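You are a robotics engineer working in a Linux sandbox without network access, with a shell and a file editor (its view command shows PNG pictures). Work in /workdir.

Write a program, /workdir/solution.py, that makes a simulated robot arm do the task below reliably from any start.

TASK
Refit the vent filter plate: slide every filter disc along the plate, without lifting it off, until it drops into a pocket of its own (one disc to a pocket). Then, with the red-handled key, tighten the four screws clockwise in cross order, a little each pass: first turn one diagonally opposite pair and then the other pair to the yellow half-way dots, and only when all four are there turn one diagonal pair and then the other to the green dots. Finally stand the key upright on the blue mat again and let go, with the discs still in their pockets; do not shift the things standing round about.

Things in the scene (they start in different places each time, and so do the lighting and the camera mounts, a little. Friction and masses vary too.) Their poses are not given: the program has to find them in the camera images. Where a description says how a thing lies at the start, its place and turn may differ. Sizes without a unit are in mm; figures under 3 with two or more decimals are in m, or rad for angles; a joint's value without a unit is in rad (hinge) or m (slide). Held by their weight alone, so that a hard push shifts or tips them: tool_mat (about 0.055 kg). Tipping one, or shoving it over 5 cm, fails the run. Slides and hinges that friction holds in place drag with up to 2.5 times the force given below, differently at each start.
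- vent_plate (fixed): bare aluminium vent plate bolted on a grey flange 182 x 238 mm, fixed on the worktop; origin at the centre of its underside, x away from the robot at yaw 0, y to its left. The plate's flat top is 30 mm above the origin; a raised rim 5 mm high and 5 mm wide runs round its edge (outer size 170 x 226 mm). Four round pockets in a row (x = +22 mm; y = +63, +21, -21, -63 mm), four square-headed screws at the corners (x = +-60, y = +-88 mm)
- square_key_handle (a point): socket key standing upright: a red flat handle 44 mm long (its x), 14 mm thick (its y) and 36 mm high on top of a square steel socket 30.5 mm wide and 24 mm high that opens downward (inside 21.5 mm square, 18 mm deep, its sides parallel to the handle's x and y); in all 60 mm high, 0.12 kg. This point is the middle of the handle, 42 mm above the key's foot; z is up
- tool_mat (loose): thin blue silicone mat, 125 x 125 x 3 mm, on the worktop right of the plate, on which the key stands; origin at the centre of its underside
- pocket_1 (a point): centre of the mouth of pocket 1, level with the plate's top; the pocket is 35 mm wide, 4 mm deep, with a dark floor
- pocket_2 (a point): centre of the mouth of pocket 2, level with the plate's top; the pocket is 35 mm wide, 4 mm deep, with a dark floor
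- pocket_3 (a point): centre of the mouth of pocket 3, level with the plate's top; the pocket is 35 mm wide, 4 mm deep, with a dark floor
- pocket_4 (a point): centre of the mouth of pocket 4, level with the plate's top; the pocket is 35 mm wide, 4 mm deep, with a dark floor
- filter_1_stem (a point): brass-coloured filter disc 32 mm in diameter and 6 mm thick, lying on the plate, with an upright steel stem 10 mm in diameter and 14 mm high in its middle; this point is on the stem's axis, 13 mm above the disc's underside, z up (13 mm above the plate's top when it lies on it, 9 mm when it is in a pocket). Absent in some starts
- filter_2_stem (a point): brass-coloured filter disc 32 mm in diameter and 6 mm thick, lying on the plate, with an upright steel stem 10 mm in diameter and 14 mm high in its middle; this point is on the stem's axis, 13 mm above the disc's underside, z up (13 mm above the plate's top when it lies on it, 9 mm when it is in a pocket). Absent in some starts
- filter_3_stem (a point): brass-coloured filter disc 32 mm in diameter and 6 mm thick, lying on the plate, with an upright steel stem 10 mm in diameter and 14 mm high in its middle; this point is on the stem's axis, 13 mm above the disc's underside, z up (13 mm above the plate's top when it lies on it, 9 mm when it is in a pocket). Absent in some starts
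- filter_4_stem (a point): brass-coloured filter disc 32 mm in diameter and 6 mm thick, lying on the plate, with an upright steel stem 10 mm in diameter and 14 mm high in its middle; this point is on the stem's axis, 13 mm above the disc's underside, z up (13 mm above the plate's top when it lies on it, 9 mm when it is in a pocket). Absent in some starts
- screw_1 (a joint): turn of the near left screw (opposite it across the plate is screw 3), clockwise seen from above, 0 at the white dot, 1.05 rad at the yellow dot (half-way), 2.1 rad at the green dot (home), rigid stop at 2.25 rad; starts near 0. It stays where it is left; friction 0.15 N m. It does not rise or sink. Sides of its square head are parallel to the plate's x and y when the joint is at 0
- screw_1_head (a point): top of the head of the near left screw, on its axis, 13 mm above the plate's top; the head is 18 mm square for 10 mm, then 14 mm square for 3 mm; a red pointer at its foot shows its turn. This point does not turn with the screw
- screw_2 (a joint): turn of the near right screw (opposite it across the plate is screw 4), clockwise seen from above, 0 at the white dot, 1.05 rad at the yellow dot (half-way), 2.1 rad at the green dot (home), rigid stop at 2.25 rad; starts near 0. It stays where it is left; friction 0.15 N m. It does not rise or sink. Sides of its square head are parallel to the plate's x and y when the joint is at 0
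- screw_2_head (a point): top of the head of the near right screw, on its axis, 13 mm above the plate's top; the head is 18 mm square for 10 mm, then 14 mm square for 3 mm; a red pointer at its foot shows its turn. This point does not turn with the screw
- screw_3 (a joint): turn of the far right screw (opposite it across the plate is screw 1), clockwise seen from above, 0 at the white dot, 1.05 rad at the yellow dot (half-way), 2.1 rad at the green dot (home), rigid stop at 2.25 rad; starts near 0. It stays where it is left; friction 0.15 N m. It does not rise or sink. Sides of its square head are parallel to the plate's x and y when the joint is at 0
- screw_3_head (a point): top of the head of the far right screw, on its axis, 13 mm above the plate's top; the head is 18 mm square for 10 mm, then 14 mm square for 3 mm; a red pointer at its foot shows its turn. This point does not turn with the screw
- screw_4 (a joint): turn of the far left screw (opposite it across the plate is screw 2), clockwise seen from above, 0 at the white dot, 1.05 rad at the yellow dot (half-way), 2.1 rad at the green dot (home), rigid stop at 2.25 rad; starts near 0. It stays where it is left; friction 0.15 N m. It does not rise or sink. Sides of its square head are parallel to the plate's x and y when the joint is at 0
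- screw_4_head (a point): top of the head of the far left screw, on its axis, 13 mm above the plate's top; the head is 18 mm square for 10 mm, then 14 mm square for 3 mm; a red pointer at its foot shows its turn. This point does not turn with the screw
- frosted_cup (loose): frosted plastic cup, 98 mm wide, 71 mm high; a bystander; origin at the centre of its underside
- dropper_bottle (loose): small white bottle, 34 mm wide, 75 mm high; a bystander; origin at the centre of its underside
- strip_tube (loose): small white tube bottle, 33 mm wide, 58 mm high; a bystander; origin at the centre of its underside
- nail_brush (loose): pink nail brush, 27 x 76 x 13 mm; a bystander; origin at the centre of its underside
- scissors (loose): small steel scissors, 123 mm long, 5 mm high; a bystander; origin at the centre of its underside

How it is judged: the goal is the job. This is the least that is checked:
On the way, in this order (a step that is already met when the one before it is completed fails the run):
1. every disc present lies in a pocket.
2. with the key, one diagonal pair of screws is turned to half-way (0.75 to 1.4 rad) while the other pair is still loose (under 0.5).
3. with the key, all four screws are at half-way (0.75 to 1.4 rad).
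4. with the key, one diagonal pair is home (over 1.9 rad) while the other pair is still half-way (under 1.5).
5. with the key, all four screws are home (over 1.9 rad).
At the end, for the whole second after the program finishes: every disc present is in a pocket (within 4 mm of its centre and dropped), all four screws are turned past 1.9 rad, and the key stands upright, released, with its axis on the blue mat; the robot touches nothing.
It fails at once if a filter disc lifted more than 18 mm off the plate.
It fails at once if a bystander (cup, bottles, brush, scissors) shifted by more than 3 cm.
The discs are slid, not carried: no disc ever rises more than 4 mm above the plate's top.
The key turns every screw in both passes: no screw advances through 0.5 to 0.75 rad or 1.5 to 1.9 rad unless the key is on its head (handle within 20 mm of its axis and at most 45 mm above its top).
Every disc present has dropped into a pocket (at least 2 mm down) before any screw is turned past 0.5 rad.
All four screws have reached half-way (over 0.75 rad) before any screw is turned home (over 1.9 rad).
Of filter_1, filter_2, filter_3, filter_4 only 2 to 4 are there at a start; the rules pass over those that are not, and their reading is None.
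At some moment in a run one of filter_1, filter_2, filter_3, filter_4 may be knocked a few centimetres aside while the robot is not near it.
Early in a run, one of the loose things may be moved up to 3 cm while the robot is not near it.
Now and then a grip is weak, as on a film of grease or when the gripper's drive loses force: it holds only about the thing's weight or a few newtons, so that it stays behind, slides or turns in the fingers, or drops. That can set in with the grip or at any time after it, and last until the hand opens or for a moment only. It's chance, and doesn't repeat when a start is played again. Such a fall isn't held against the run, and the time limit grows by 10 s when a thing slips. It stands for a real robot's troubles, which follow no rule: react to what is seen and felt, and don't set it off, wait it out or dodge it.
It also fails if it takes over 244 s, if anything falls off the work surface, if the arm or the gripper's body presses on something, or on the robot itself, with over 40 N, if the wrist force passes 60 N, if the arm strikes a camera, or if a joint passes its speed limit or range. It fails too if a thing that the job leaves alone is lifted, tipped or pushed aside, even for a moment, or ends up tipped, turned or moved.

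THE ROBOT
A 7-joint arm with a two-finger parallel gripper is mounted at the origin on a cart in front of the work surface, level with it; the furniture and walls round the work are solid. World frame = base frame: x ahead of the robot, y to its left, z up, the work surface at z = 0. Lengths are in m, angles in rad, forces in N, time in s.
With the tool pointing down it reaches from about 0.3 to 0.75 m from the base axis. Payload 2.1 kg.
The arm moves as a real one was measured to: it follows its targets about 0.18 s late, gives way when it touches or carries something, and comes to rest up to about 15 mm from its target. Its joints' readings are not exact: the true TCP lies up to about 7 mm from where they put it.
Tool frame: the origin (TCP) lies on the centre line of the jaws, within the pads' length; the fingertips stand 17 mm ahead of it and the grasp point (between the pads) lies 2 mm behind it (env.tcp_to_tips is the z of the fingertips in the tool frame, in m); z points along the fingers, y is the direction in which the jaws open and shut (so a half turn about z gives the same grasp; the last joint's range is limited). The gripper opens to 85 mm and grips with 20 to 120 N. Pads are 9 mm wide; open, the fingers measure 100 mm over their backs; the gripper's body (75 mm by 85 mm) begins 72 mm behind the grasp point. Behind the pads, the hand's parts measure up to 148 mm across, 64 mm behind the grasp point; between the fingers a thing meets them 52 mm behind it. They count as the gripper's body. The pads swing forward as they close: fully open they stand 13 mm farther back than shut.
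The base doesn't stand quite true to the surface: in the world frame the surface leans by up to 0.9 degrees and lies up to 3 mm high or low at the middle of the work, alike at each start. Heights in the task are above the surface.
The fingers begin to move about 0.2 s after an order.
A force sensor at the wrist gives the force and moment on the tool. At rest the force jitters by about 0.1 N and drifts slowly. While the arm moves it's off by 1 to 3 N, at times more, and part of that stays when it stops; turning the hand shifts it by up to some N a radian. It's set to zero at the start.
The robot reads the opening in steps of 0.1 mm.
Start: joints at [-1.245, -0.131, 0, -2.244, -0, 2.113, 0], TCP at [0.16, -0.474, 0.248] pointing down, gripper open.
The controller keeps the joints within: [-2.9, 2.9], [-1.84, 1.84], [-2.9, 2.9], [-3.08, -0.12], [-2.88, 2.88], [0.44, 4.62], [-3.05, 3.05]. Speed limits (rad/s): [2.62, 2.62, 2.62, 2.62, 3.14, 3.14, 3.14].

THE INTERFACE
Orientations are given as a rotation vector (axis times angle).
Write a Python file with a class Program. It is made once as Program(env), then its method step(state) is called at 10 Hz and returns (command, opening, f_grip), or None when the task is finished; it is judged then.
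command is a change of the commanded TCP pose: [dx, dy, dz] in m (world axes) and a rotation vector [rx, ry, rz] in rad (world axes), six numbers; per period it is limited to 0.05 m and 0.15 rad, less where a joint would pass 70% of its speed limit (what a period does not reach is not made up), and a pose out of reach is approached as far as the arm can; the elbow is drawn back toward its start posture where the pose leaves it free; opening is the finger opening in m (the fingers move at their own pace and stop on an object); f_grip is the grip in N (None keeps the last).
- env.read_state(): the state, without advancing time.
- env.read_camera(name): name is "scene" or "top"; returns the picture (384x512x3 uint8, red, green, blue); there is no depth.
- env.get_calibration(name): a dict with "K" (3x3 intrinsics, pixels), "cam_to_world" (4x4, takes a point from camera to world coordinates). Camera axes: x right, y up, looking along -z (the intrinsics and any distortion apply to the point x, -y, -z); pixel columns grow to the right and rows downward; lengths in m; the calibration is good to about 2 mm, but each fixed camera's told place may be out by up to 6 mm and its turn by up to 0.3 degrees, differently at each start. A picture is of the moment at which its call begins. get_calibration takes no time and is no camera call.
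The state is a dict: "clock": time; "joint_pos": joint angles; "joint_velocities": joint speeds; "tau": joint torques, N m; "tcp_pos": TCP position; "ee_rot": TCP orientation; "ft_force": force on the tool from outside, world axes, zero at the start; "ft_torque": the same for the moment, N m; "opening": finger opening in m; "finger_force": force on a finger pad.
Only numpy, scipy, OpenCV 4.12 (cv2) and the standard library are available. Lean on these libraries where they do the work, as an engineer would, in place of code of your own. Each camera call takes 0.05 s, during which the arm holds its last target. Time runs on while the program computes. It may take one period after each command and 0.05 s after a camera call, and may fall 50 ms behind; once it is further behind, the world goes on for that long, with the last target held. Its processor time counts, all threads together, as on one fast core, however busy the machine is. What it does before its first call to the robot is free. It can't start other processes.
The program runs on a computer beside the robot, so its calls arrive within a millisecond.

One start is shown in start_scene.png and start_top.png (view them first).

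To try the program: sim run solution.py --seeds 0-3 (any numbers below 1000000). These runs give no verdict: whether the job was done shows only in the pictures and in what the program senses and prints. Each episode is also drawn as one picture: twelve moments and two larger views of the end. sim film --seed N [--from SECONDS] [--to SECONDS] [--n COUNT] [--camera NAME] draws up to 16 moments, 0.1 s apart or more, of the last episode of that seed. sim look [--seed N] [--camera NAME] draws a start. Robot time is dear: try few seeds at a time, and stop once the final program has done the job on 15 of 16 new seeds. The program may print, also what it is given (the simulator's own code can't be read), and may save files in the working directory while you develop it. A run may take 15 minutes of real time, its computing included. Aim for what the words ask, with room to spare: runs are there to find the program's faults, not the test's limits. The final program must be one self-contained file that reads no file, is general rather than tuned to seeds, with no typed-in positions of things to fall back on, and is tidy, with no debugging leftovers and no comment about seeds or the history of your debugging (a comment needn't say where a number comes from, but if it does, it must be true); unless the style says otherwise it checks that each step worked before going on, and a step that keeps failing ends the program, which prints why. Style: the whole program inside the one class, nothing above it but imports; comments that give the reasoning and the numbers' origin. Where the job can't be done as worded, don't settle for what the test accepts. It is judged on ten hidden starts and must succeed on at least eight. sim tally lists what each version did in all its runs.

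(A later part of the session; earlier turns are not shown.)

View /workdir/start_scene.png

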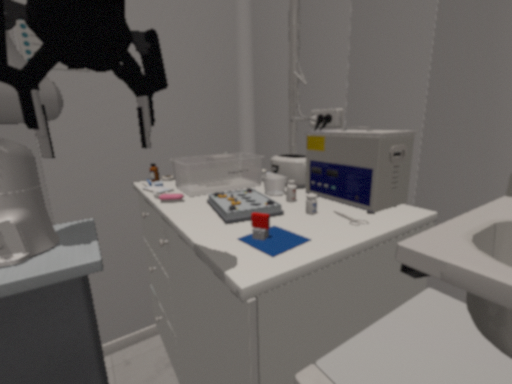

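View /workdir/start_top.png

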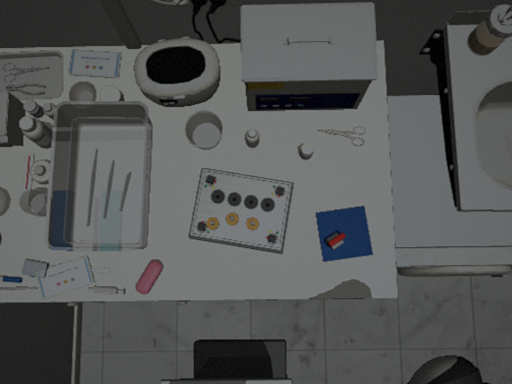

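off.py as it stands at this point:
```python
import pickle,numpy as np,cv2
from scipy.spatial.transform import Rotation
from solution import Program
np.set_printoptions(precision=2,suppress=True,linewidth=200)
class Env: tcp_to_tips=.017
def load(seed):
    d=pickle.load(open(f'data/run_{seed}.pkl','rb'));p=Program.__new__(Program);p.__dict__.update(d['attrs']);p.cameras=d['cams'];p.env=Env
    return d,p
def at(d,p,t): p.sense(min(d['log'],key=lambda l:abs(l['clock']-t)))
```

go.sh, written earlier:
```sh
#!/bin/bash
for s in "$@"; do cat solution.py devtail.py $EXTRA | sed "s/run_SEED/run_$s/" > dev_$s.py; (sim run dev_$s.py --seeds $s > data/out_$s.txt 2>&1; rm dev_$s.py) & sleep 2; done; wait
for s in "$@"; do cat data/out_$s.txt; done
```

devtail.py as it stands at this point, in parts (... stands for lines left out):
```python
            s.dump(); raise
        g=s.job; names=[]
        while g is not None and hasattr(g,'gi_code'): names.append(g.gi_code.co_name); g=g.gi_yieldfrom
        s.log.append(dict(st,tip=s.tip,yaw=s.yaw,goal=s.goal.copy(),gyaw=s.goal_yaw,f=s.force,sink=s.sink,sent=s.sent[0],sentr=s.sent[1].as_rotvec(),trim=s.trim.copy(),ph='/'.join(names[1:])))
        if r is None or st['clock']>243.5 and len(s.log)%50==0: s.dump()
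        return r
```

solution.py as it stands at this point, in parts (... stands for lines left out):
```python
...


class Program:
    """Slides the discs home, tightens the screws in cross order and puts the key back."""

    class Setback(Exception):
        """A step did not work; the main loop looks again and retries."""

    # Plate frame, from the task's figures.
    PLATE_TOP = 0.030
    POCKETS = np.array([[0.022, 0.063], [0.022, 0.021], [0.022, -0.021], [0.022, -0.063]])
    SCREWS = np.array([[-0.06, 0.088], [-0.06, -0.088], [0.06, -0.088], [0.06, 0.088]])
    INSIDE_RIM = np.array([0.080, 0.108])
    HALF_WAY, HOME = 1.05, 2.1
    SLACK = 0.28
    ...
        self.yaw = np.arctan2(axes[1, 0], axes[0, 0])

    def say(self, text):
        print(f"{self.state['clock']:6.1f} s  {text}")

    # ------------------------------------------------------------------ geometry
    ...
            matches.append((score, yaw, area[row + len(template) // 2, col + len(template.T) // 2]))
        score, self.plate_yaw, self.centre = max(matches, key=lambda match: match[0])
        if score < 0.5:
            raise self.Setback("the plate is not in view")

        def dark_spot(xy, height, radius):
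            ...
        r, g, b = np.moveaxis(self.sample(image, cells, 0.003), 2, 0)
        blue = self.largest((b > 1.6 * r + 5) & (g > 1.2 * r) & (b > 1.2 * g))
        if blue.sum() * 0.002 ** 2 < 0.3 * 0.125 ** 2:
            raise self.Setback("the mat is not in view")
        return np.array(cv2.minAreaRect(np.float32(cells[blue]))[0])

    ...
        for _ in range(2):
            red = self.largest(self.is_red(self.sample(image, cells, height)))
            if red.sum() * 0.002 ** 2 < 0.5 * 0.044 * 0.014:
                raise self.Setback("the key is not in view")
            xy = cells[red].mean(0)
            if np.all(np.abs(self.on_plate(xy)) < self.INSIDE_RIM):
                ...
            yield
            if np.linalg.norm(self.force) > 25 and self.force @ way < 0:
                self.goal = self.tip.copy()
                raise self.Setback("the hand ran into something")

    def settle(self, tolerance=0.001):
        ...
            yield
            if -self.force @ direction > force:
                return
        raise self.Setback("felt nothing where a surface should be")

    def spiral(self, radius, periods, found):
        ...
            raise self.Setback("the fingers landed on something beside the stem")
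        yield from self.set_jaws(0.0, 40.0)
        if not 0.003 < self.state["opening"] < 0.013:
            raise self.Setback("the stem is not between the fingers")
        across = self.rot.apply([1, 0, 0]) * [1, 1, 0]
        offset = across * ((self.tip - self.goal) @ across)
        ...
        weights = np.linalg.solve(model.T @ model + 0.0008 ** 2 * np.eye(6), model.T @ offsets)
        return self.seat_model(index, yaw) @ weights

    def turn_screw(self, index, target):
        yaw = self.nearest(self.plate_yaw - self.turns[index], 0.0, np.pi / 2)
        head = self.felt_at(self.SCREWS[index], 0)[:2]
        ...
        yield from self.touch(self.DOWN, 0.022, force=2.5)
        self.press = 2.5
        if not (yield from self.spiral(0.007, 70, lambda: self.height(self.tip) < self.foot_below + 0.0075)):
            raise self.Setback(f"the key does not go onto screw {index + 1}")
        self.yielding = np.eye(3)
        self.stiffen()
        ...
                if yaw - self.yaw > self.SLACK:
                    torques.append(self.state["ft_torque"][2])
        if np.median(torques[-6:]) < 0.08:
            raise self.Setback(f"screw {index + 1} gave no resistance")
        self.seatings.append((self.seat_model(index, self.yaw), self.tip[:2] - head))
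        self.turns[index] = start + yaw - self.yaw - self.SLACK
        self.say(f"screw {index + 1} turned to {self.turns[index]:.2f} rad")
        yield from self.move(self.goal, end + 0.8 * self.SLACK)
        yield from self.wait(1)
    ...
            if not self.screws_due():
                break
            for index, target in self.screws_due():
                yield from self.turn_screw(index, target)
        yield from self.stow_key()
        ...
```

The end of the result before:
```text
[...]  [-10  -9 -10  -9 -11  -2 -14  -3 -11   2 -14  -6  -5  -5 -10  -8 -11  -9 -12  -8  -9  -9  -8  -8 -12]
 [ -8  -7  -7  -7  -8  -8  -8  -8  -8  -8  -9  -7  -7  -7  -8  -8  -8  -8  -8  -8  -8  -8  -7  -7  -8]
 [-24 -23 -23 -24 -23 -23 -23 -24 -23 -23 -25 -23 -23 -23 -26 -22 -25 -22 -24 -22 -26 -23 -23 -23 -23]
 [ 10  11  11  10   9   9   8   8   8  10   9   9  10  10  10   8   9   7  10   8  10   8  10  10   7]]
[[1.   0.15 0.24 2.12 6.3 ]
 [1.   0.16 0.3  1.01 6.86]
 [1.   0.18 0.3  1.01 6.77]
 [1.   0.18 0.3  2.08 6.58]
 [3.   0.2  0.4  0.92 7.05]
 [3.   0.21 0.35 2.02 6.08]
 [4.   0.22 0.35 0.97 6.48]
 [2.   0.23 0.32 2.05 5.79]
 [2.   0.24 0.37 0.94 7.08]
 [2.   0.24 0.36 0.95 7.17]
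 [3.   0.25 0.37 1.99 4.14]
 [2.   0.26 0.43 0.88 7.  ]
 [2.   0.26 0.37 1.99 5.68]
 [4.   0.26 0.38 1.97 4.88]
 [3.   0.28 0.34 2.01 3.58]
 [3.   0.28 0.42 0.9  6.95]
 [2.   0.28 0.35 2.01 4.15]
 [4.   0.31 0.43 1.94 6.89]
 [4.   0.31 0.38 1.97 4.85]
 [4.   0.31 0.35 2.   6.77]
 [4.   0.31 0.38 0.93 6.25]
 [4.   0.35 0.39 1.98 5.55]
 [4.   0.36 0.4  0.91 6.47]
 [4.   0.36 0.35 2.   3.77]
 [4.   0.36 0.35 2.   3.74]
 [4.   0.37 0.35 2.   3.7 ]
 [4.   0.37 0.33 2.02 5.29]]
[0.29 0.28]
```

```bash
cd /workdir; cat > solution.py <<'E'
import cv2
import numpy as np
from scipy import ndimage, optimize, special
from scipy.spatial.transform import Rotation


class Program:
    """Slides the discs home, tightens the screws in cross order and puts the key back.

    The top camera places things well relative to each other, but camera and arm may disagree by
    a centimetre, so the plate is first felt with the fingertips. After that the program keeps
    looking and doing whatever is due next; a knocked disc or a dropped key is just more work due.

    Frames: "plate" is the plate's own, "seen" is the world as the top camera tells it, "felt" is
    the world as the joints tell it. Positions of the hand are those of the fingertips. Every
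    action is a generator that yields once per control period.
    """

    class Setback(Exception):
        """A step did not work; the main loop backs out, looks again and retries."""

    # From the task's figures.
    PLATE_TOP, MAT_TOP = 0.030, 0.003
    POCKETS = np.array([[0.022, 0.063], [0.022, 0.021], [0.022, -0.021], [0.022, -0.063]])
    SCREWS = np.array([[-0.06, 0.088], [-0.06, -0.088], [0.06, -0.088], [0.06, 0.088]])
    INSIDE_RIM = np.array([0.080, 0.108])
    HANDLE_HALF = np.array([0.022, 0.007, 0.018])
    HANDLE_HEIGHT = 0.042
    HALF_WAY, HOME = 1.05, 2.1
    CROSS_ORDER = (1, 3, 0, 2)

    # An 18 mm head has 0.22 rad of play in the 21.5 mm socket. With the give of the fingers the
    # pointers were measured to trail the hand by 0.25 to 0.43 rad.
    SLACK = 0.35

    # The arm is modelled as springs at the joints and the flange plus dry friction (N m) in each
    # joint. The values roughly reproduce its following errors on slow test moves.
    JOINT_STIFFNESS = np.diag([40.0, 30, 50, 25, 35, 25, 10])
    FLANGE_STIFFNESS = np.diag([400.0, 400, 400, 15, 15, 15])
    FRICTION = np.array([0.36, 1.03, 0.32, 1.08, 0.45, 0.4, 0.45])
    # Modified DH table of a Franka arm (a, d, twist in quarter turns); it matches the told TCP.
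    LINKS = [(0, 0.333, 0), (0, 0, -1), (0, 0.316, 1), (0.0825, 0, 1),
             (-0.0825, 0.384, -1), (0, 0, 1), (0.088, 0, 1)]
    DOWN = np.array([0.0, 0.0, -1.0])

    def __init__(self, env):
        self.env = env
        self.cameras = {name: env.get_calibration(name) for name in ("top", "scene")}
        self.sense(env.read_state())

        self.goal, self.goal_yaw, self.goal_tilt = self.tip, self.yaw, 0.0
        self.opening, self.grip = 0.0, 40.0
        self.sent = (self.state["tcp_pos"], self.rot)  # the pose commanded so far
        self.trail = [self.sent] * 5                   # the last goals, oldest first
        self.breakaway = np.zeros(7)                   # share of each joint's friction made up for
        self.trim = np.zeros(6)                        # integrated pose error
        self.yielding = np.zeros((3, 3))               # projects onto axes left to the contact
        self.press, self.sink = None, 0.0              # downward force, and the lead that makes it
        self.force_zero = np.zeros(3)

        self.centre = self.plate_yaw = self.mat = None  # seen
        self.first_view = self.scene_bias = self.disc_count = None
        self.shift = None                               # felt minus seen
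        self.plane = np.array([0, 0, self.PLATE_TOP])   # felt plate top: z = plane . (x, y, 1)
        self.touches = []
        self.drop_felt = np.zeros(4, bool)              # by pocket
        self.turns = np.zeros(4)                        # by screw

        self.holding = False   # the jaws were shut on the key
        self.over_rest = True  # the key is right above a place where it can stand
        self.foot_below = 0.0  # from the fingertips down to the key's lowest point
        self.hang = 0.0        # the handle's height over the fingertips, by the scene camera
        self.seatings = []     # where the screws were met with the present grip
        self.job = self.run()

    def step(self, state):
        self.sense(state)
        try:
            next(self.job)
        except StopIteration:
            return None
        return self.servo(), self.opening, self.grip

    def sense(self, state):
        self.state = state
        self.rot = Rotation.from_rotvec(state["ee_rot"])
        axes = self.rot.as_matrix()
        self.tip = state["tcp_pos"] + self.env.tcp_to_tips * axes[:, 2]
        self.yaw = np.arctan2(axes[0, 1], -axes[1, 1])  # from the jaw axis, which stays level

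    def say(self, text):
        print(f"{self.state['clock']:6.1f} s  {text}")

    # ---------------------------------------------------------------- geometry

    @staticmethod
    def turned(xy, angle):
        c, s = np.cos(angle), np.sin(angle)
        return np.asarray(xy) @ np.array([[c, s], [-s, c]])

    @staticmethod
    def bearing(xy):
        return np.arctan2(xy[1], xy[0])

    @staticmethod
    def nearest(angle, to, period):
        return angle + period * np.round((to - angle) / period)

    @staticmethod
    def twist(a, b):
        """Pose a minus pose b, as shift and rotation vector."""
        return np.r_[a[0] - b[0], (a[1] * b[1].inv()).as_rotvec()]

    @staticmethod
    def grid(half, pitch):
        n = round(half / pitch)
        return np.moveaxis(np.mgrid[-n:n + 1, -n:n + 1], 0, -1) * pitch

    def seen_at(self, xy):
        return self.centre + self.turned(xy, self.plate_yaw)

    def felt_at(self, xy, height):
        return self.above(self.seen_at(xy) + self.shift, height)

    def on_plate(self, seen):
        return self.turned(seen[:2] - self.centre, -self.plate_yaw)

    def above(self, point, height):
        """The felt point at this height over the (extended) plane of the plate's top."""
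        return np.r_[point[:2], self.plane @ np.r_[point[:2], 1] + height]

    def height(self, point):
        return point[2] - self.above(point, 0)[2]

    # ------------------------------------------------------------------ vision

    def picture(self, camera, frames=1):
        return np.mean([self.env.read_camera(camera) for _ in range(frames)], 0, dtype=np.float32)

    def project(self, camera, points):
        pose, k = self.cameras[camera]["cam_to_world"], self.cameras[camera]["K"]
        rays = ((points - pose[:3, 3]) @ pose[:3, :3] * [1, -1, -1]) @ k.T
        return rays[..., :2] / rays[..., 2:]

    def sample(self, image, xy, z):
        """The top picture's colours at a grid of seen points."""
        pixels = self.project("top", np.dstack([xy, np.full(xy.shape[:2], z)]))
        return cv2.remap(image, np.float32(pixels), None, cv2.INTER_LINEAR)

    @staticmethod
    def redness(image):
        """Linear, so fit for sub-pixel work, and near zero on grey, on brass and on the mat."""
        return image @ np.float32([1, -1.6, 0.6])

    def is_red(self, image):
        r = image[..., 0]
        return (r > 1.55 * image[..., 1:].max(2) + 6) & (self.redness(image) > 0.3 * r)

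    @staticmethod
    def largest(mask):
        labels, count = ndimage.label(mask)
        return labels == 1 + np.argmax(np.bincount(labels.ravel())[1:]) if count else mask

    @staticmethod
    def centroid(points, weights):
        return np.tensordot(weights, points, 2) / max(weights.sum(), 1e-9)

    def find_plate(self, image):
        """Matches the pattern of dark pockets and screws, then refines it on their centroids."""
        value = image.max(2)
        cells = self.grid(0.104, 0.004)[7:-7, :, None]
        template = np.float32((np.linalg.norm(cells - self.POCKETS, axis=3).min(2) > 0.0175)
                              & (np.abs(cells - self.SCREWS).max(3).min(2) > 0.01))
        matches = []
        for yaw in np.radians(np.arange(-60, 61, 4)):
            area = self.turned(self.grid(0.36, 0.004), yaw) + [0.525, 0]  # the middle of the reach
            scores = cv2.matchTemplate(self.sample(value, area, self.PLATE_TOP), template,
                                       cv2.TM_CCOEFF_NORMED)
            _, score, _, (col, row) = cv2.minMaxLoc(scores)
            matches.append((score, yaw, area[row + len(template) // 2, col + len(template.T) // 2]))
        score, self.plate_yaw, self.centre = max(matches, key=lambda match: match[0])
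        if score < 0.5:
            raise self.Setback("the plate is not in view")

        def dark_spot(xy, height, radius):
            around = self.grid(radius, 0.001)
            inside = np.linalg.norm(around, axis=2) < radius
            patch = self.sample(value, self.seen_at(around + xy), self.PLATE_TOP + height)
            dark, light = np.percentile(patch[inside], [20, 90])
            weights = np.clip(2.5 * (light - patch) / (light - dark) - 1, 0, 1)
            return xy + self.centroid(around, weights * inside)

        # Shadows shift all four screws alike, so these count for the yaw but not for the place.
        for _ in range(3):
            pockets = np.array([dark_spot(xy, -0.002, 0.021) for xy in self.POCKETS])
            screws = np.array([dark_spot(xy, 0.005, 0.017) for xy in self.SCREWS])
            moments = (self.POCKETS - self.POCKETS.mean(0)).T @ pockets + self.SCREWS.T @ screws
            row_middle = self.seen_at(pockets.mean(0))
            self.plate_yaw += np.arctan2(moments[0, 1] - moments[1, 0], np.trace(moments))
            self.centre = row_middle - self.turned(self.POCKETS.mean(0), self.plate_yaw)

    def find_discs(self, image):
        """Plate positions at which a ring of the disc's size is mostly brass."""
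        cells = self.grid(0.113, 0.001)[28:-28]
        r, g, b = cv2.split(self.sample(image, self.seen_at(cells), self.PLATE_TOP + 0.004))
        yellow = (np.minimum(r, g) - b) / (r + g + b + 1)
        brass = np.clip((yellow - np.median(yellow)) / 0.07 - 0.6, 0, 1)  # median: the lamp's tint
        radius = np.linalg.norm(self.grid(0.016, 0.001), axis=2)
        ring = np.float32((radius > 0.009) & (radius < 0.0165))
        cover = cv2.filter2D(brass, -1, ring / ring.sum(), borderType=cv2.BORDER_CONSTANT)
        discs = []
        while cover.max() > 0.6:
            near = np.linalg.norm(cells - cells.reshape(-1, 2)[cover.argmax()], axis=2) < 0.024
            discs.append(self.centroid(cells, np.clip(cover - 0.9 * cover.max(), 0, 1) * near))
            cover[near] = 0
        return np.reshape(discs, (-1, 2))

    def read_screw(self, image, index):
        """The turn that a screw's red pointer shows, or None if it is hidden."""
        cells = self.grid(0.018, 0.0005)
        radius = np.linalg.norm(cells, axis=2)
        points = self.seen_at(cells + self.SCREWS[index])
        red, at_start = (self.redness(self.sample(view, points, self.PLATE_TOP + 0.002))
                         * (radius > 0.008) * (radius < 0.018) for view in (image, self.first_view))
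        if red.max() < max(12, 0.3 * at_start.max()):
            return None
        pointer = self.bearing(self.centroid(cells, np.clip(red - 0.5 * red.max(), 0, None)))
        # In the pictures screw 1's white dot lies along +x, and each next a quarter turn on.
        return self.nearest(index * np.pi / 2 - pointer, self.HALF_WAY, 2 * np.pi)

    def read_screws(self, image):
        seen = [self.read_screw(image, index) for index in range(4)]
        self.turns = np.array([old if new is None else new for old, new in zip(self.turns, seen)])
        self.say("pointers: " + ", ".join("hidden" if t is None else f"{t:.2f}" for t in seen))

    def find_mat(self, image):
        """The mat's four seen corners."""
        cells = self.grid(0.25, 0.003) + self.centre + [0, -0.25]  # it lies right of the plate
        r, g, b = cv2.split(self.sample(image, cells, self.MAT_TOP))
        blue = self.largest((b > 1.6 * r + 5) & (g > 1.2 * r) & (b > 1.2 * g))
        if blue.sum() * 0.003 ** 2 < 0.3 * 0.125 ** 2:
            raise self.Setback("the mat is not in view")
        return cv2.boxPoints(cv2.minAreaRect(np.float32(cells[blue])))

    def handle_level(self, scene, near):
        """The z of the middle of the red handle by the scene camera, given roughly where it is."""
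        side = np.cross(near - self.cameras["scene"]["cam_to_world"][:3, 3], self.DOWN)
        cells = self.grid(0.06, 0.001)
        points = near + cells[..., :1] * side / np.linalg.norm(side) - cells[..., 1:] * self.DOWN
        pixels = np.float32(self.project("scene", points))
        red = self.is_red(cv2.remap(scene, pixels, None, cv2.INTER_LINEAR))
        red = ndimage.binary_opening(red, np.ones((3, 7)))  # drops pointers and label stripes
        if red.sum() < 80:
            return None
        return np.percentile(points[red, 2], [2, 98]).mean()

    def fit_handle(self, image, middle, yaw, posture):
        """Fits x, y and yaw of a blurred box, each face with its own shade, to the top picture."""
        eye = self.cameras["top"]["cam_to_world"][:3, 3]
        pixels = np.int_(self.project("top", middle) + self.grid(16, 1)).reshape(-1, 2)
        observed = np.float64(self.redness(image[pixels[:, 1], pixels[:, 0]]))

        def misfit(pose):
            centre = np.r_[pose[:2], middle[2]]
            edges = (Rotation.from_euler("z", pose[2]) * posture).apply(np.diag(self.HANDLE_HALF))
            faces = np.empty((len(pixels), 3))
            for i in range(3):
                face = centre + edges[i] * np.sign(edges[i] @ (eye - centre))
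                origin = self.project("top", face)
                sides = self.project("top", face + edges[[i - 1, i - 2]]) - origin
                normals = self.turned(sides[::-1], np.pi / 2)
                normals /= 0.7 * np.linalg.norm(normals, axis=1, keepdims=True)  # 0.7 px of blur
                half, offset = np.abs((normals * sides).sum(1)), (pixels - origin) @ normals.T
                faces[:, i] = np.prod(special.ndtr(offset + half) - special.ndtr(offset - half), 1)
            return faces @ optimize.nnls(faces, observed)[0] - observed

        return optimize.least_squares(misfit, np.r_[middle[:2], yaw], x_scale=[0.001, 0.001, 0.05],
                                      ftol=1e-4, max_nfev=15)

    def find_key(self, image, scene):
        """Returns the handle's seen middle, a yaw, and whether the key stands upright.

        The yaw is the handle's if the key stands, and points to the socket if it lies.
        """
        eye = self.cameras["top"]["cam_to_world"][:3, 3]
        cells = self.grid(0.28, 0.002) + (self.centre + self.mat) / 2
        z = self.MAT_TOP + self.HANDLE_HEIGHT
        red = self.largest(self.is_red(self.sample(image, cells, z)))
        if red.sum() * 0.002 ** 2 < 0.5 * 0.036 * 0.014:
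            raise self.Setback("the key is not in view")
        ray = np.r_[cells[red].mean(0), z] - eye
        edge = np.radians(cv2.minAreaRect(np.float32(cells[red]))[2])

        def on_ray(level):
            return eye + ray * (level - eye[2]) / ray[2]

        over_plate = np.all(np.abs(self.on_plate(on_ray(z))) < self.INSIDE_RIM + 0.005)
        floor = self.PLATE_TOP if over_plate else self.MAT_TOP
        standing = floor + self.HANDLE_HEIGHT
        z = self.handle_level(scene, on_ray(standing))
        if self.scene_bias is None and z is not None:
            self.scene_bias = z - standing  # the key stands at the start
        z = floor + 0.018 if z is None else z - self.scene_bias
        # Lying, the handle's middle is at most 22 mm up instead of 42.
        if z > standing - 0.009:
            z = standing if z < standing + 0.007 else z
            fit = min((self.fit_handle(image, on_ray(z), yaw, Rotation.identity())
                       for yaw in (edge, edge + np.pi / 2)), key=lambda fit: fit.cost)
            return np.r_[fit.x[:2], z], fit.x[2], True

        # Both lying postures (handle on edge, handle flat) have the key's axis along x.
        z = max(z, floor + 0.012)
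        fit = min((self.fit_handle(image, on_ray(z), yaw, Rotation.from_euler("zy", [roll, np.pi / 2]))
                   for yaw in (edge, edge + np.pi / 2) for roll in (0, np.pi / 2)),
                  key=lambda fit: fit.cost)
        # The socket is at the end where the picture has changed more since the start.
        changed = np.clip(np.abs(image - self.first_view).max(2) / 8, 0, 1)

        def change_towards(yaw):
            socket = fit.x[:2] + self.turned(self.grid(0.012, 0.002) + [0.031, 0], yaw)
            return self.sample(changed, socket, z + 0.005).mean()

        return np.r_[fit.x[:2], z], max(fit.x[2], fit.x[2] + np.pi, key=change_towards), False

    # ------------------------------------------------------------------ motion

    @property
    def force(self):
        return self.state["ft_force"] - self.force_zero

    def jacobians(self):
        """The Jacobians of the TCP and of the flange."""
        origin, frame, origins, axes = np.zeros(3), np.eye(3), [], []
        for (a, d, quarter_turns), angle in zip(self.LINKS, self.state["joint_pos"]):
            origin = origin + a * frame[:, 0]
            frame = frame @ Rotation.from_euler("XZ", [quarter_turns * np.pi / 2, angle]).as_matrix()
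            origin = origin + d * frame[:, 2]
            origins.append(origin)
            axes.append(frame[:, 2])
        return [np.hstack([np.cross(axes, point - np.array(origins)), axes]).T
                for point in (self.state["tcp_pos"], origin + 0.107 * frame[:, 2])]

    def servo(self):
        """The command that makes the hand follow the goal to about a millimetre.

        Friction alone leaves it some 5 mm short, so the target leads the goal by what it takes to
        break each joint away in the direction it should go; a slow integrator does the rest.
        """
        rot = Rotation.from_euler("xyz", [np.pi, self.goal_tilt, self.goal_yaw])
        goal = (self.goal - rot.apply([0, 0, self.env.tcp_to_tips]), rot)
        actual = (self.state["tcp_pos"], self.rot)
        # The readings trail the goals by 2.8 periods: 0.18 s of lag and the period itself.
        error = 0.8 * self.twist(self.trail[-3], actual) + 0.2 * self.twist(self.trail[-2], actual)
        error[:3] -= self.yielding @ error[:3]
        advance, recent = self.twist(goal, self.trail[-1]), self.twist(goal, self.trail[0])
        self.trail = self.trail[1:] + [goal]

        at_tcp, at_flange = self.jacobians()
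        stiffness = at_flange.T @ self.FLANGE_STIFFNESS @ at_flange + self.JOINT_STIFFNESS
        urge = np.linalg.pinv(at_tcp) @ (advance / 0.001 + error / 0.008)
        self.breakaway = np.clip(self.breakaway + urge, -1, 1)
        # Errors at speed say nothing about the errors at rest, so haste holds the integrator.
        haste = np.linalg.norm(recent / np.repeat([0.015, 0.3], 3))
        limit = np.repeat([0.002, 0.01], 3)
        self.trim += 0.22 * np.clip(error, -limit, limit) / (1 + haste ** 4)
        self.trim = np.clip(self.trim, -8 * limit, 8 * limit)
        lead = self.trim + at_tcp @ np.linalg.solve(stiffness, self.breakaway * self.FRICTION)
        if self.press is not None:
            self.sink += np.clip(0.0004 * (self.press - self.force[2]), -0.003, 0.003)
        target = (goal[0] + lead[:3] + self.sink * self.DOWN, Rotation.from_rotvec(lead[3:]) * rot)

        # Keeping inside the limits per period keeps self.sent equal to the controller's target.
        command = self.twist(target, self.sent)
        command /= max(1, np.linalg.norm(command[:3]) / 0.048, np.linalg.norm(command[3:]) / 0.148)
        self.sent = (self.sent[0] + command[:3], Rotation.from_rotvec(command[3:]) * self.sent[1])
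        return command

    @staticmethod
    def wait(periods):
        yield from range(periods)

    def tare(self):
        readings = []
        for _ in range(2):
            yield
            readings.append(self.state["ft_force"])
        self.force_zero = np.mean(readings, 0)

    def move(self, goal, yaw=None, tilt=None, speed=0.2, turn_rate=0.9):
        """Eases the goal along a straight line at the given mean speeds, at 0.5 m/s^2 at most."""
        start = np.r_[self.goal, self.goal_yaw, self.goal_tilt]
        way = np.r_[goal, start[3] if yaw is None else yaw, start[4] if tilt is None else tilt] - start
        length, turn = np.linalg.norm(way[:3]), np.linalg.norm(way[3:])
        periods = int(np.ceil(10 * max(length / speed, turn / turn_rate, np.sqrt(12 * length), 0.1)))
        for u in np.arange(1, periods + 1) / periods:
            pose = start + u * u * (3 - 2 * u) * way
            self.goal, self.goal_yaw, self.goal_tilt = pose[:3], pose[3], pose[4]
            yield
            if np.linalg.norm(self.force) > 20 and self.force @ way[:3] < 0:
                raise self.Setback("the hand ran into something")

    def settle(self, tolerance=0.001):
        yield from self.wait(2)
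        for _ in range(12):
            yield
            if np.linalg.norm((self.goal - self.tip)[:2]) < tolerance:
                return

    def stiffen(self):
        """Back to position control, from wherever the contact has left the hand."""
        jump = self.yielding @ (self.tip - self.goal)
        self.goal = self.goal + jump
        self.trail = [(position + jump, rot) for position, rot in self.trail]
        self.yielding, self.press, self.sink = np.zeros((3, 3)), None, 0.0

    def brake(self):
        """Stops pushing in any direction, so that the joints' friction holds the hand in place."""
        self.yielding = np.eye(3)
        self.stiffen()
        self.yielding, self.breakaway = np.eye(3), np.zeros(7)

    def rise(self, height):
        self.stiffen()
        if self.height(self.goal) < height - 0.002:
            yield from self.move(self.above(self.goal, height))

    def touch(self, direction, reach, force=3.0, speed=0.02):
        """Creeps on until something pushes back; the goal runs some 12 mm ahead by then."""
        self.yielding = np.outer(direction, direction)
        for _ in range(int((reach + 0.012) / speed * 10)):
            self.goal = self.goal + direction * speed / 10
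            yield
            if -self.force @ direction > force:
                return
        raise self.Setback("felt nothing where a surface should be")

    def land(self, point, reach):
        """Goes to a point and from there down until it touches."""
        yield from self.move(point)
        yield from self.wait(3)
        yield from self.tare()
        yield from self.touch(self.DOWN, reach)

    def spiral(self, radius, periods, found):
        """Circles outward until found(); if that never happens, returns to the middle."""
        middle = self.goal
        for i, r in enumerate(np.linspace(0.001, radius, periods)):
            if found():
                return True
            self.goal = middle + np.r_[self.turned([r, 0], 0.45 * i), 0]
            yield
        yield from self.move(middle)
        yield from self.settle()
        return found()

    def set_jaws(self, opening, grip):
        self.opening, self.grip = opening, grip
        yield from self.wait(3)
        for _ in range(10):
            before = self.state["opening"]
            yield
            if abs(self.state["opening"] - before) < 0.0003:
                return

    def clear_view(self):
        """Swings to the right, out of the top camera's view and above the scene camera's."""
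        yield from self.rise(0.085)
        aside = self.turned([0.45, 0], self.bearing(self.centre) - 0.75)
        yield from self.move(self.above(aside, 0.16), tilt=0.0, speed=0.3)
        yield from self.wait(1)

    # ------------------------------------------------------- feeling the plate

    def feel_height(self, xy, margin):
        """Touches the plate and refits its plane; directions not yet spanned stay level."""
        yield from self.land(self.felt_at(xy, margin), 2 * margin)
        self.touches.append(self.tip)
        self.stiffen()
        middle = np.mean(self.touches, 0)
        spread = self.touches - middle
        lean = np.linalg.lstsq(spread[:, :2], spread[:, 2], rcond=0.1)[0]
        self.plane = np.r_[lean, middle[2] - lean @ middle[:2]]

    def feel_plate(self):
        """Finds felt minus seen in the free strip behind the pockets: top, far rim, a screw."""
        self.opening, self.shift, self.touches = 0.0, np.zeros(2), []
        yield from self.move(self.felt_at([0.057, 0], 0.07), self.plate_yaw - np.pi / 2, speed=0.25)
        yield from self.feel_height([0.057, 0], 0.02)
        # Touching from both sides showed the shut fingertips to reach 7 mm along the jaw axis and
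        # 5 mm across it; the rim is at x = 80 mm and the screw's face at y = -79 mm.
        for start, contact, height in (([0.06, 0], [0.073, 0], 0.002),
                                       ([0.06, -0.053], [0.06, -0.074], 0.005)):
            yield from self.move(self.felt_at(start, height), speed=0.06)
            yield from self.settle(0.002)
            yield from self.tare()
            expected = self.felt_at(contact, height)
            direction = (expected - self.goal) / np.linalg.norm(expected - self.goal)
            yield from self.touch(direction, 0.04, force=4.0)
            self.shift = self.shift + direction[:2] * ((self.tip - expected) @ direction)
            self.stiffen()
            yield from self.move(self.goal - 0.005 * direction)
        if np.linalg.norm(self.shift) > 0.022:  # more than camera and joints can be out together
            raise self.Setback("the plate is not felt where it is seen")
        self.say(f"plate felt {np.round(1000 * self.shift, 1)} mm from where it is seen")

    def feel_lean(self):
        """Two more touches where the discs lay: seating the key needs heights to a millimetre."""
        self.opening = 0.0
        for xy, height in (([-0.055, 0.05], 0.055), ([-0.055, -0.05], 0.012)):
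            yield from self.rise(height)
            yield from self.move(self.felt_at(xy, height), speed=0.3)
            yield from self.feel_height(xy, 0.008)

    # ------------------------------------------------------------------- discs

    def plan_slide(self, discs):
        """The easiest slide still due, as (pocket, path, other discs), or None if all are home."""
        gaps = np.linalg.norm(discs[:, None] - self.POCKETS, axis=2)
        # A disc has 1.5 mm of play in its pocket. Well inside that it cannot but have dropped; if
        # the drop was felt, the picture only has to show that it is still there.
        home = gaps < np.where(self.drop_felt, 0.0028, 0.0012)
        plans = []
        # Squared distances keep the paths from crossing; a disc at a pocket keeps that pocket.
        for disc, pocket in zip(*optimize.linear_sum_assignment(gaps ** 2 - (gaps < 0.01))):
            if home[disc, pocket]:
                continue
            start, end = discs[disc], self.POCKETS[pocket]
            others = np.delete(discs, disc, 0)
            obstacles = np.r_[others, self.SCREWS]
            berth = np.minimum(0.036, np.linalg.norm(obstacles - start, axis=1) - 0.0005)
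            # The straight path, and every path with one bend that stays inside the rim.
            vias = self.grid(0.09, 0.006).reshape(-1, 2)
            vias = np.r_[[(start + end) / 2], vias[np.all(np.abs(vias) < self.INSIDE_RIM - 0.018, 1)]]
            paths = np.r_[np.linspace(start, vias, 10), np.linspace(vias, end, 10)]
            overlap = np.clip(berth - np.linalg.norm(paths[:, :, None] - obstacles, axis=3), 0, 1)
            cost = (np.linalg.norm(vias - start, axis=1) + np.linalg.norm(vias - end, axis=1)
                    + 100 * overlap.max((0, 2)))
            cost[1:] += 0.02
            best = cost.argmin()
            plans.append((cost[best], pocket, [start, vias[best], end] if best else [start, end], others))
        return min(plans, key=lambda plan: plan[0])[1:] if plans else None

    def jaw_yaw(self, path, others):
        """Jaws along the last leg of the slide, as far as screws and other stems leave room.

        An error along the jaws is then swept out by the slide, and one across them is the same at
        the stem and at the pocket, and cancels.
        """
        options = []
        for swing in np.radians(np.arange(-90, 90, 15)):
            yaw = self.bearing(path[-1] - path[-2]) + swing - np.pi / 2
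            fingers = path[0] + self.turned([[[0, 0.016]], [[0, -0.016]]], yaw)
            room = min(np.linalg.norm(fingers - self.SCREWS, axis=2).min() - 0.013,
                       np.linalg.norm(fingers - others, axis=2).min(initial=1) - 0.005)
            options.append((abs(swing) + 1000 * max(0, 0.010 - room), yaw))
        return self.nearest(min(options)[1] + self.plate_yaw, -1.0, np.pi)

    def slide_disc(self, pocket, path, others):
        """Grips the stem and slides the disc, pressing it down lightly, until it drops."""
        self.opening, self.drop_felt[pocket] = 0.026, False
        yield from self.move(self.felt_at(path[0], 0.05), self.jaw_yaw(path, others), speed=0.3)
        yield from self.move(self.felt_at(path[0], 0.026))
        yield from self.settle(0.002)
        yield from self.tare()
        yield from self.move(self.felt_at(path[0], 0.009), speed=0.04)  # the stem spans 6 to 20 mm
        yield from self.settle()
        if self.height(self.tip) > 0.015:
            raise self.Setback("the fingers did not get down beside the stem")
        yield from self.set_jaws(0.0, 40.0)
        if not 0.003 < self.state["opening"] < 0.013:  # the fingers flex: the stem reads 6.4 mm
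            raise self.Setback("the stem is not between the fingers")
        across = self.rot.apply([1, 0, 0]) * [1, 1, 0]
        offset = across * ((self.tip - self.goal) @ across)
        yield from self.touch(self.DOWN, 0.005, force=1.5, speed=0.01)
        self.press, level = 2.5, self.tip[2]
        for point in path[1:]:
            for _ in self.move(self.felt_at(point, self.height(self.goal)) + offset, speed=0.03):
                yield
                if np.linalg.norm((self.tip - self.felt_at(path[-1], 0))[:2]) > 0.008:
                    level = self.tip[2]

        def dropped():
            return self.tip[2] < level - 0.002

        for _ in range(8):
            if not dropped():
                yield
        self.drop_felt[pocket] = yield from self.spiral(0.004, 40, dropped)
        self.yielding = np.eye(3)
        yield from self.wait(2)
        yield from self.let_go()
        if not self.drop_felt[pocket]:
            raise self.Setback(f"no drop was felt at pocket {pocket + 1}")
        self.say(f"disc dropped into pocket {pocket + 1}")

    # --------------------------------------------------------------------- key

    def take_key(self, middle, yaw, upright):
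        """Grips the handle from above: 5 mm clear of the socket, or just past its middle if lying."""
        self.opening = 0.045 if upright else 0.062
        xy, level = middle[:2] + self.shift, middle[2] - self.PLATE_TOP
        clear = max(level + 0.035, 0.05)
        yield from self.rise(clear)
        yield from self.move(self.above(xy, clear), self.nearest(yaw, -0.5, np.pi))
        yield from self.settle(0.003)
        yield from self.tare()
        for _ in self.move(self.above(xy, level - (0.013 if upright else 0.006)), speed=0.04):
            yield
            if self.force[2] > 6:
                raise self.Setback("the fingers did not get down beside the handle")
        yield from self.settle()
        yield from self.set_jaws(0.0, 100.0)
        self.holding, self.over_rest, self.seatings = True, True, []
        if self.state["opening"] < 0.007:
            raise self.Setback("the fingers missed the key")
        if upright:
            yield from self.touch(self.DOWN, 0.005, force=2.0, speed=0.015)
            self.foot_below = self.height(self.tip) - level + self.HANDLE_HEIGHT
            self.hang = self.measure_hang()

    def measure_hang(self):
        z = self.handle_level(self.picture("scene"), self.tip)
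        return np.nan if z is None else z - self.tip[2]

    def sag(self):
        """How far the key has slid down in the fingers; 0 if the scene camera cannot tell."""
        return np.nan_to_num(self.hang - self.measure_hang())

    def check_grip(self):
        """The 14 mm handle reads about 10 mm at full grip, and over 14 if it turns in the jaws."""
        if self.state["opening"] < 0.005:
            raise self.Setback("the key has left the fingers")
        if self.state["opening"] > 0.0155:
            raise self.Setback("the key has turned in the fingers")

    def carry(self, xy, yaw=None):
        """Carries the key low: its foot 10 mm above the stems of the seated discs."""
        yield from self.rise(self.foot_below + 0.026)
        yield from self.wait(2)
        self.check_grip()
        if self.sag() > 0.007:  # the reading varies by about 3 mm from place to place
            raise self.Setback("the key has slid down in the fingers")
        self.over_rest = False
        for _ in self.move(self.above(xy, self.height(self.goal)), yaw, speed=0.15):
            yield
            self.check_grip()

    def let_go(self):
        self.brake()
        if self.holding:
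            yield from self.set_jaws(min(self.state["opening"] + 0.035, 0.085), 40.0)
        elif self.opening == 0:
            yield from self.set_jaws(0.026, 40.0)
        self.holding = False

    def stow_key(self):
        yield from self.carry(self.mat + self.shift)
        mat_level = self.MAT_TOP - self.PLATE_TOP
        yield from self.land(self.above(self.goal, mat_level + self.foot_below + 0.012), 0.03)
        yield from self.let_go()

    def stand_key_up(self, middle, towards_socket):
        """Picks up a lying key and tips the hand over above the mat until the socket is down.

        75 degrees keeps the hand's body off the worktop, and the key rights itself from the 15
        that are left. The hand leans away to the right, where the robot started and there is room.
        """
        yield from self.take_key(middle, towards_socket, upright=False)
        sign = np.sign(np.cos(towards_socket - self.goal_yaw))  # +1: the socket is along tool x
        xy, mat_level = self.mat + self.shift, self.MAT_TOP - self.PLATE_TOP
        yield from self.rise(0.06)
        yield from self.wait(2)
        if self.state["opening"] < 0.005:
            raise self.Setback("the key has left the fingers")
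        yield from self.move(self.above(xy, 0.06), self.bearing(xy) + sign * np.pi / 2, speed=0.15)
        yield from self.move(self.goal, tilt=sign * np.radians(75), turn_rate=0.45)
        yield from self.land(self.above(xy, mat_level + self.HANDLE_HEIGHT + 0.02), 0.025)
        yield from self.let_go()
        yield from self.rise(0.085)
        yield from self.move(self.goal, tilt=0.0, turn_rate=0.55)

    def back_out(self):
        """Frees the hand after a setback, leaving the key where it is least likely to fall over."""
        self.brake()
        self.goal_yaw = self.nearest(self.yaw, self.goal_yaw, 2 * np.pi)
        yield from self.wait(3)
        self.stiffen()
        try:
            if self.holding and self.state["opening"] > 0.005:
                if self.over_rest:
                    yield from self.touch(self.DOWN, 0.06, force=2.0, speed=0.03)
                else:
                    sag = max(self.sag(), 0.0)
                    self.foot_below, self.hang = self.foot_below + sag, self.hang - sag
                    yield from self.stow_key()
        except self.Setback as why:
            self.say(f"while putting the key down: {why}")
        yield from self.let_go()

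    # ------------------------------------------------------------------ screws

    def seat_model(self, index, yaw):
        """How one typical error of each kind moves the place where the hand meets a screw.

        The kinds: the plate's shift (2), scale and yaw, and the key's place in the hand (2).
        """
        xy = self.turned(self.SCREWS[index], self.plate_yaw)
        return np.column_stack([0.0015 * np.eye(2), 0.007 * xy, 0.007 * self.turned(xy, np.pi / 2),
                                self.turned([0.002, 0], yaw), self.turned([0, 0.0005], yaw)])

    def seat_offset(self, index, yaw):
        """Ridge regression on the screws met so far, each taken as good to 0.8 mm."""
        if not self.seatings:
            return np.zeros(2)
        model, offsets = (np.concatenate(part) for part in zip(*self.seatings))
        errors = np.linalg.solve(model.T @ model + 0.0008 ** 2 * np.eye(6), model.T @ offsets)
        return self.seat_model(index, yaw) @ errors

    def foot_height(self):
        return self.height(self.tip) - self.foot_below

    def seat_key(self, index, yaw):
        aim = self.felt_at(self.SCREWS[index], 0)[:2] + self.seat_offset(index, yaw)
        yield from self.carry(aim, yaw)
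        yield from self.move(self.above(aim, self.foot_below + 0.018))
        yield from self.settle()
        yield from self.tare()
        yield from self.touch(self.DOWN, 0.024, force=2.5)
        # The foot may land on the head (13 mm), its shoulder (10), the rim (5) or the plate.
        self.press = 2.5
        if not (yield from self.spiral(0.007, 70, lambda: self.foot_height() < 0.0075)):
            raise self.Setback(f"the key does not go onto screw {index + 1}")
        self.over_rest, self.yielding = True, np.eye(3)
        for _ in range(10):
            if self.foot_height() > 0.0055:
                yield
        # The socket's corners sweep 21.6 mm and the rim is 20 mm from the screw, so the key turns
        # best with its foot level with the rim's top. Much higher, it cams off the head; a little
        # lower, it only brushes the rim. The hand coasts about a millimetre after the brake.
        if self.foot_height() < 0.003:
            self.brake()
            for _ in range(20):
                if self.foot_height() < 0.0035:
                    self.goal = self.goal - 0.0007 * self.DOWN
                    yield
        self.brake()

    def turn_screw(self, index, target):
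        start = self.turns[index]
        yaw = self.nearest(self.plate_yaw - start, 0.0, np.pi / 2)
        end = yaw - (target - start) - self.SLACK  # clockwise from above is falling yaw
        yield from self.seat_key(index, yaw)
        idle, torques = self.state["ft_torque"][2], []
        for motion in (self.move(self.goal, end, turn_rate=0.7), self.wait(4)):
            for _ in motion:
                yield
                self.check_grip()
                torques.append(self.state["ft_torque"][2] - idle)
                if torques[-1] > 1.2:  # a screw drags with 0.15 to 0.375 N m
                    raise self.Setback(f"the key jams on screw {index + 1}")
        if np.median(torques[-6:]) < 0.06:
            raise self.Setback(f"screw {index + 1} gave no resistance")
        # Under torque the socket centres itself on the head, which tells where the screw is.
        head = self.felt_at(self.SCREWS[index], 0)
        self.seatings.append((self.seat_model(index, self.yaw), (self.tip - head)[:2]))
        self.turns[index] = start + yaw - self.yaw - self.SLACK
        self.say(f"screw {index + 1} turned to {self.turns[index]:.2f} rad")
        yield from self.move(self.goal, end + 0.7 * self.SLACK)  # unloaded, it lifts off freely
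        yield from self.wait(1)

    def screws_due(self):
        """What is left of the present pass. The limits are well inside the task's 0.75 and 1.9."""
        for target, enough in ((self.HALF_WAY, 0.86), (self.HOME, 1.98)):
            due = [(index, target) for index in self.CROSS_ORDER if self.turns[index] < enough]
            if due:
                return due
        return []

    def tighten(self):
        """Turns the screws pass by pass, checking the plate from over the mat after each."""
        for _ in range(4):
            for index, target in self.screws_due():
                yield from self.turn_screw(index, target)
            yield from self.carry(self.mat + self.shift)
            yield from self.wait(2)
            image = self.picture("top", 2)
            self.read_screws(image)
            if not self.screws_due() or self.plan_slide(self.find_discs(image)):
                return
        raise self.Setback("the pointers do not reach their dots")

    # ----------------------------------------------------------------- the job

    def survey(self):
        if self.first_view is not None:
            yield from self.clear_view()
        image = self.picture("top", 3)
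        self.find_plate(image)
        self.first_view, self.disc_count = image, len(self.find_discs(image))
        yield from self.feel_plate()

    def advance(self):
        """Looks, and does the next thing due. Returns True when nothing is left to do."""
        yield from self.clear_view()
        image = self.picture("top", 2)
        outline = self.find_mat(image)
        self.mat = outline.mean(0)
        key, yaw, upright = self.find_key(image, self.picture("scene"))
        discs = self.find_discs(image)
        slide = self.plan_slide(discs)
        if not upright:
            self.say("the key has fallen over")
            yield from self.stand_key_up(key, yaw)
        elif cv2.pointPolygonTest(outline, tuple(key[:2]), True) < 0.012:
            self.say("the key is off the mat")
            yield from self.take_key(key, yaw, upright)
            yield from self.stow_key()
        elif slide:
            yield from self.slide_disc(*slide)
        elif len(discs) < self.disc_count:
            raise self.Setback("a disc is missing from the plate")
        else:
            self.read_screws(image)
            if not self.screws_due():
                return True
            if len(self.touches) < 3:
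                yield from self.feel_lean()
            yield from self.take_key(key, yaw, upright)
            yield from self.tighten()
            yield from self.stow_key()
        return False

    def run(self):
        surveyed, setbacks = False, []
        for _ in range(25):  # an undisturbed job takes seven rounds at most
            try:
                if not surveyed:
                    yield from self.survey()
                    surveyed = True
                elif (yield from self.advance()):
                    self.say("done: discs in their pockets, screws home, key upright on the mat")
                    return
            except self.Setback as why:
                self.say(f"setback: {why}")
                setbacks.append(str(why))
                yield from self.back_out()
                if setbacks.count(setbacks[-1]) == 4:
                    self.say(f"giving up, for the fourth time {setbacks[-1]}")
                    return
        self.say("giving up: what is done does not stay done")
E
cat > summ.py <<'E'
import sys
from off import *
for seed in sys.argv[1:]:
    d,p=load(seed);L=d['log'];print('seed',seed);sp=0;seg=[]
    for a,b in zip(L,L[1:]):
        sp+='seat_key/spiral' in a['ph']
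        if a['ph'].endswith('turn_screw'):
            seg.append(a)
            if not b['ph'].endswith('turn_screw'):
                h=[(p.height(x['tip'])-x['fb'])*1e3 for x in seg]
                print('  t%.0f search %d h %.1f..%.1f Tmax %.2f Tend %.2f Fmax %.1f'%(a['clock'],sp,min(h[3:] or h),max(h),max(x['ft_torque'][2] for x in seg),a['ft_torque'][2],max(np.linalg.norm(x['f']) for x in seg)),p.on_plate(a['tip'][:2]-p.shift)*1e3);sp=0;seg=[]
    im=[x for t,c,x in d['pics'] if c=='top'][-1].astype('f4');D=p.find_discs(im)
    print('  gaps',np.linalg.norm(D[:,None]-p.POCKETS,axis=2).min(1)*1e3,'disc spiral',sum('slide_disc/spiral' in a['ph'] for a in L))
E
sed -i "s/sink=s.sink,/sink=s.sink,fb=s.foot_below,/" devtail.py
time ./go.sh 2 4 5 6; python3 summ.py 2 4 5 6
```

```text
seed 2: ran (140.4 s, 0.1 s of it while the program computed)
  peaks (forces smoothed over 0.04 s; joint_speed as a share of its limit): {'wrist_N': 7.45, 'joint_speed': 0.48}
  printed:
      11.3 s  plate felt [-3.2 -5. ] mm from where it is seen
      22.1 s  disc dropped into pocket 3
      33.0 s  disc dropped into pocket 2
      44.8 s  disc dropped into pocket 1
      48.2 s  pointers: 0.17, 0.10, 0.02, 0.10
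      69.7 s  screw 2 turned to 1.04 rad
      78.8 s  screw 4 turned to 1.05 rad
      86.7 s  screw 1 turned to 1.03 rad
      94.8 s  screw 3 turned to 1.04 rad
      97.8 s  pointers: 1.06, 1.13, 1.02, 1.01
     105.3 s  screw 2 turned to 2.09 rad
     113.2 s  screw 4 turned to 2.10 rad
     121.5 s  screw 1 turned to 2.09 rad
     129.8 s  screw 3 turned to 2.09 rad
     132.7 s  pointers: 2.08, 2.15, 2.16, 2.13
     138.9 s  pointers: 2.08, 2.18, 2.15, 2.12
     138.9 s  done: discs in their pockets, screws home, key upright on the mat
seed 2 drawn, picture: /workdir/pics/film_12_2.png
1 run
seed 4: ran (150.24 s, 0.29 s of it while the program computed)
  peaks (forces smoothed over 0.04 s; joint_speed as a share of its limit): {'wrist_N': 7.23, 'joint_speed': 0.45}
  printed:
      11.7 s  plate felt [ 8.9 -3.4] mm from where it is seen
      22.9 s  disc dropped into pocket 2
      34.1 s  disc dropped into pocket 3
      45.4 s  disc dropped into pocket 4
      56.5 s  disc dropped into pocket 1
      60.0 s  pointers: 0.15, 0.07, 0.19, 0.11
      82.6 s  screw 2 turned to 1.04 rad
      91.0 s  screw 4 turned to 1.04 rad
      98.9 s  screw 1 turned to 1.04 rad
     107.1 s  screw 3 turned to 1.04 rad
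     109.9 s  pointers: 1.11, hidden, 1.07, 1.00
     116.4 s  screw 2 turned to 2.09 rad
     123.9 s  screw 4 turned to 2.09 rad
     132.2 s  screw 1 turned to 2.09 rad
     139.6 s  screw 3 turned to 2.09 rad
     142.3 s  pointers: 2.13, hidden, 2.14, 2.02
     148.7 s  pointers: 2.13, 2.10, 2.14, 2.02
     148.7 s  done: discs in their pockets, screws home, key upright on the mat
seed 4 drawn, picture: /workdir/pics/film_13_4.png
1 run
seed 5: ran (151.41 s, 0.16 s of it while the program computed)
  peaks (forces smoothed over 0.04 s; joint_speed as a share of its limit): {'wrist_N': 6.74, 'joint_speed': 0.4}
  printed:
      11.3 s  plate felt [ 3.8 -1.9] mm from where it is seen
      21.8 s  disc dropped into pocket 4
      33.5 s  disc dropped into pocket 3
      44.9 s  disc dropped into pocket 1
      56.6 s  disc dropped into pocket 2
      60.0 s  pointers: 0.12, 0.08, 0.03, 0.05
      81.3 s  screw 2 turned to 1.04 rad
      90.5 s  screw 4 turned to 1.05 rad
      98.3 s  screw 1 turned to 1.04 rad
     106.5 s  screw 3 turned to 1.04 rad
     109.5 s  pointers: 1.07, 1.08, 1.05, 1.07
     117.2 s  screw 2 turned to 2.09 rad
     125.2 s  screw 4 turned to 2.09 rad
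     133.3 s  screw 1 turned to 2.09 rad
     140.6 s  screw 3 turned to 2.09 rad
     143.7 s  pointers: 2.12, hidden, 2.08, 2.11
     149.8 s  pointers: 2.12, 2.10, 2.07, 2.11
     149.8 s  done: discs in their pockets, screws home, key upright on the mat
seed 5 drawn, picture: /workdir/pics/film_14_5.png
1 run
seed 6: ran (139.7 s, 0.2 s of it while the program computed)
  peaks (forces smoothed over 0.04 s; joint_speed as a share of its limit): {'wrist_N': 8.26, 'joint_speed': 0.4}
  printed:
      11.3 s  plate felt [2.3 0.5] mm from where it is seen
      22.2 s  disc dropped into pocket 3
      33.5 s  disc dropped into pocket 2
      45.1 s  disc dropped into pocket 4
      48.3 s  pointers: 0.05, 0.15, 0.18, 0.06
      69.9 s  screw 2 turned to 1.04 rad
      78.3 s  screw 4 turned to 1.04 rad
      86.1 s  screw 1 turned to 1.04 rad
      94.5 s  screw 3 turned to 1.04 rad
      97.5 s  pointers: 1.12, hidden, 1.08, 1.03
     105.3 s  screw 2 turned to 2.09 rad
     112.6 s  screw 4 turned to 2.09 rad
     120.6 s  screw 1 turned to 2.09 rad
     128.9 s  screw 3 turned to 2.09 rad
     131.9 s  pointers: 2.16, hidden, 2.12, 2.08
     138.1 s  pointers: 2.16, 2.18, 2.11, 2.08
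     138.1 s  done: discs in their pockets, screws home, key upright on the mat
seed 6 drawn, picture: /workdir/pics/film_15_6.png
1 run
seed 2
  t70 search 0 h 4.0..4.4 Tmax 0.29 Tend 0.25 Fmax 2.1 [-60.25 -87.63]
  t79 search 0 h 4.0..4.6 Tmax 0.29 Tend 0.21 Fmax 3.6 [59.71 88.81]
  t87 search 0 h 4.4..4.6 Tmax 0.40 Tend 0.37 Fmax 3.1 [-59.99  89.54]
  t95 search 0 h 4.1..4.6 Tmax 0.23 Tend 0.20 Fmax 1.6 [ 59.38 -88.03]
  t105 search 0 h 3.4..4.3 Tmax 0.32 Tend 0.26 Fmax 2.9 [-60.43 -87.85]
  t113 search 0 h 4.5..4.9 Tmax 0.24 Tend 0.22 Fmax 3.4 [59.54 88.78]
  t121 search 0 h 3.8..4.3 Tmax 0.40 Tend 0.38 Fmax 2.6 [-60.13  89.19]
  t130 search 12 h 4.1..6.2 Tmax 0.21 Tend 0.19 Fmax 3.2 [ 58.63 -88.13]
  gaps [1.7  0.8  0.99] disc spiral 0
seed 4
  t82 search 0 h 4.1..4.3 Tmax 0.30 Tend 0.27 Fmax 4.1 [-59.26 -90.05]
  t91 search 0 h 3.6..4.3 Tmax 0.47 Tend 0.38 Fmax 4.0 [60.14 86.71]
  t99 search 0 h 4.3..4.6 Tmax 0.19 Tend 0.17 Fmax 4.7 [-59.64  86.97]
  t107 search 0 h 4.2..4.5 Tmax 0.22 Tend 0.18 Fmax 2.5 [ 60.54 -90.19]
  t116 search 0 h 3.4..4.0 Tmax 0.34 Tend 0.28 Fmax 3.7 [-58.92 -89.87]
  t124 search 0 h 4.3..5.0 Tmax 0.41 Tend 0.38 Fmax 3.7 [60.53 86.91]
  t132 search 0 h 3.7..4.4 Tmax 0.20 Tend 0.18 Fmax 3.9 [-59.33  87.13]
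  t139 search 0 h 4.6..4.9 Tmax 0.22 Tend 0.21 Fmax 3.4 [ 60.81 -89.95]
  gaps [0.65 0.9  0.7  0.72] disc spiral 0
seed 5
  t81 search 0 h 3.2..4.2 Tmax 0.40 Tend 0.27 Fmax 3.5 [-60.   -87.69]
  t90 search 0 h 3.5..4.7 Tmax 0.34 Tend 0.23 Fmax 2.9 [59.19 88.99]
  t98 search 0 h 4.5..4.8 Tmax 0.26 Tend 0.19 Fmax 5.5 [-60.8   89.35]
  t106 search 0 h 4.4..4.5 Tmax 0.34 Tend 0.29 Fmax 2.6 [ 59.53 -87.64]
  t117 search 0 h 4.5..5.0 Tmax 0.34 Tend 0.30 Fmax 3.1 [-60.5  -87.95]
  t125 search 0 h 4.5..5.1 Tmax 0.31 Tend 0.27 Fmax 4.3 [58.77 88.67]
  t133 search 0 h 3.8..4.5 Tmax 0.28 Tend 0.25 Fmax 3.3 [-60.9   89.03]
  t140 search 0 h 4.5..4.7 Tmax 0.35 Tend 0.31 Fmax 3.4 [ 59.11 -88.04]
  gaps [0.78 1.43 1.79 0.75] disc spiral 0
seed 6
  t70 search 13 h 3.2..5.7 Tmax 0.25 Tend 0.23 Fmax 4.3 [-61.29 -87.99]
  t78 search 0 h 4.1..4.7 Tmax 0.37 Tend 0.32 Fmax 4.6 [59.91 88.23]
  t86 search 0 h 4.4..4.6 Tmax 0.24 Tend 0.22 Fmax 4.4 [-60.05  89.15]
  t94 search 0 h 4.5..4.7 Tmax 0.26 Tend 0.23 Fmax 2.3 [ 58.92 -88.66]
  t105 search 0 h 4.1..4.5 Tmax 0.25 Tend 0.24 Fmax 3.5 [-61.22 -88.43]
  t113 search 0 h 4.4..5.0 Tmax 0.35 Tend 0.33 Fmax 3.5 [59.84 87.82]
  t120 search 0 h 4.1..4.6 Tmax 0.26 Tend 0.24 Fmax 3.2 [-60.05  88.69]
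  t129 search 13 h 3.6..5.3 Tmax 0.23 Tend 0.21 Fmax 3.7 [ 58.07 -88.81]
  gaps [0.73 0.86 0.93] disc spiral 0

real	6m21.374s
user	0m0.257s
sys	0m0.089s
```

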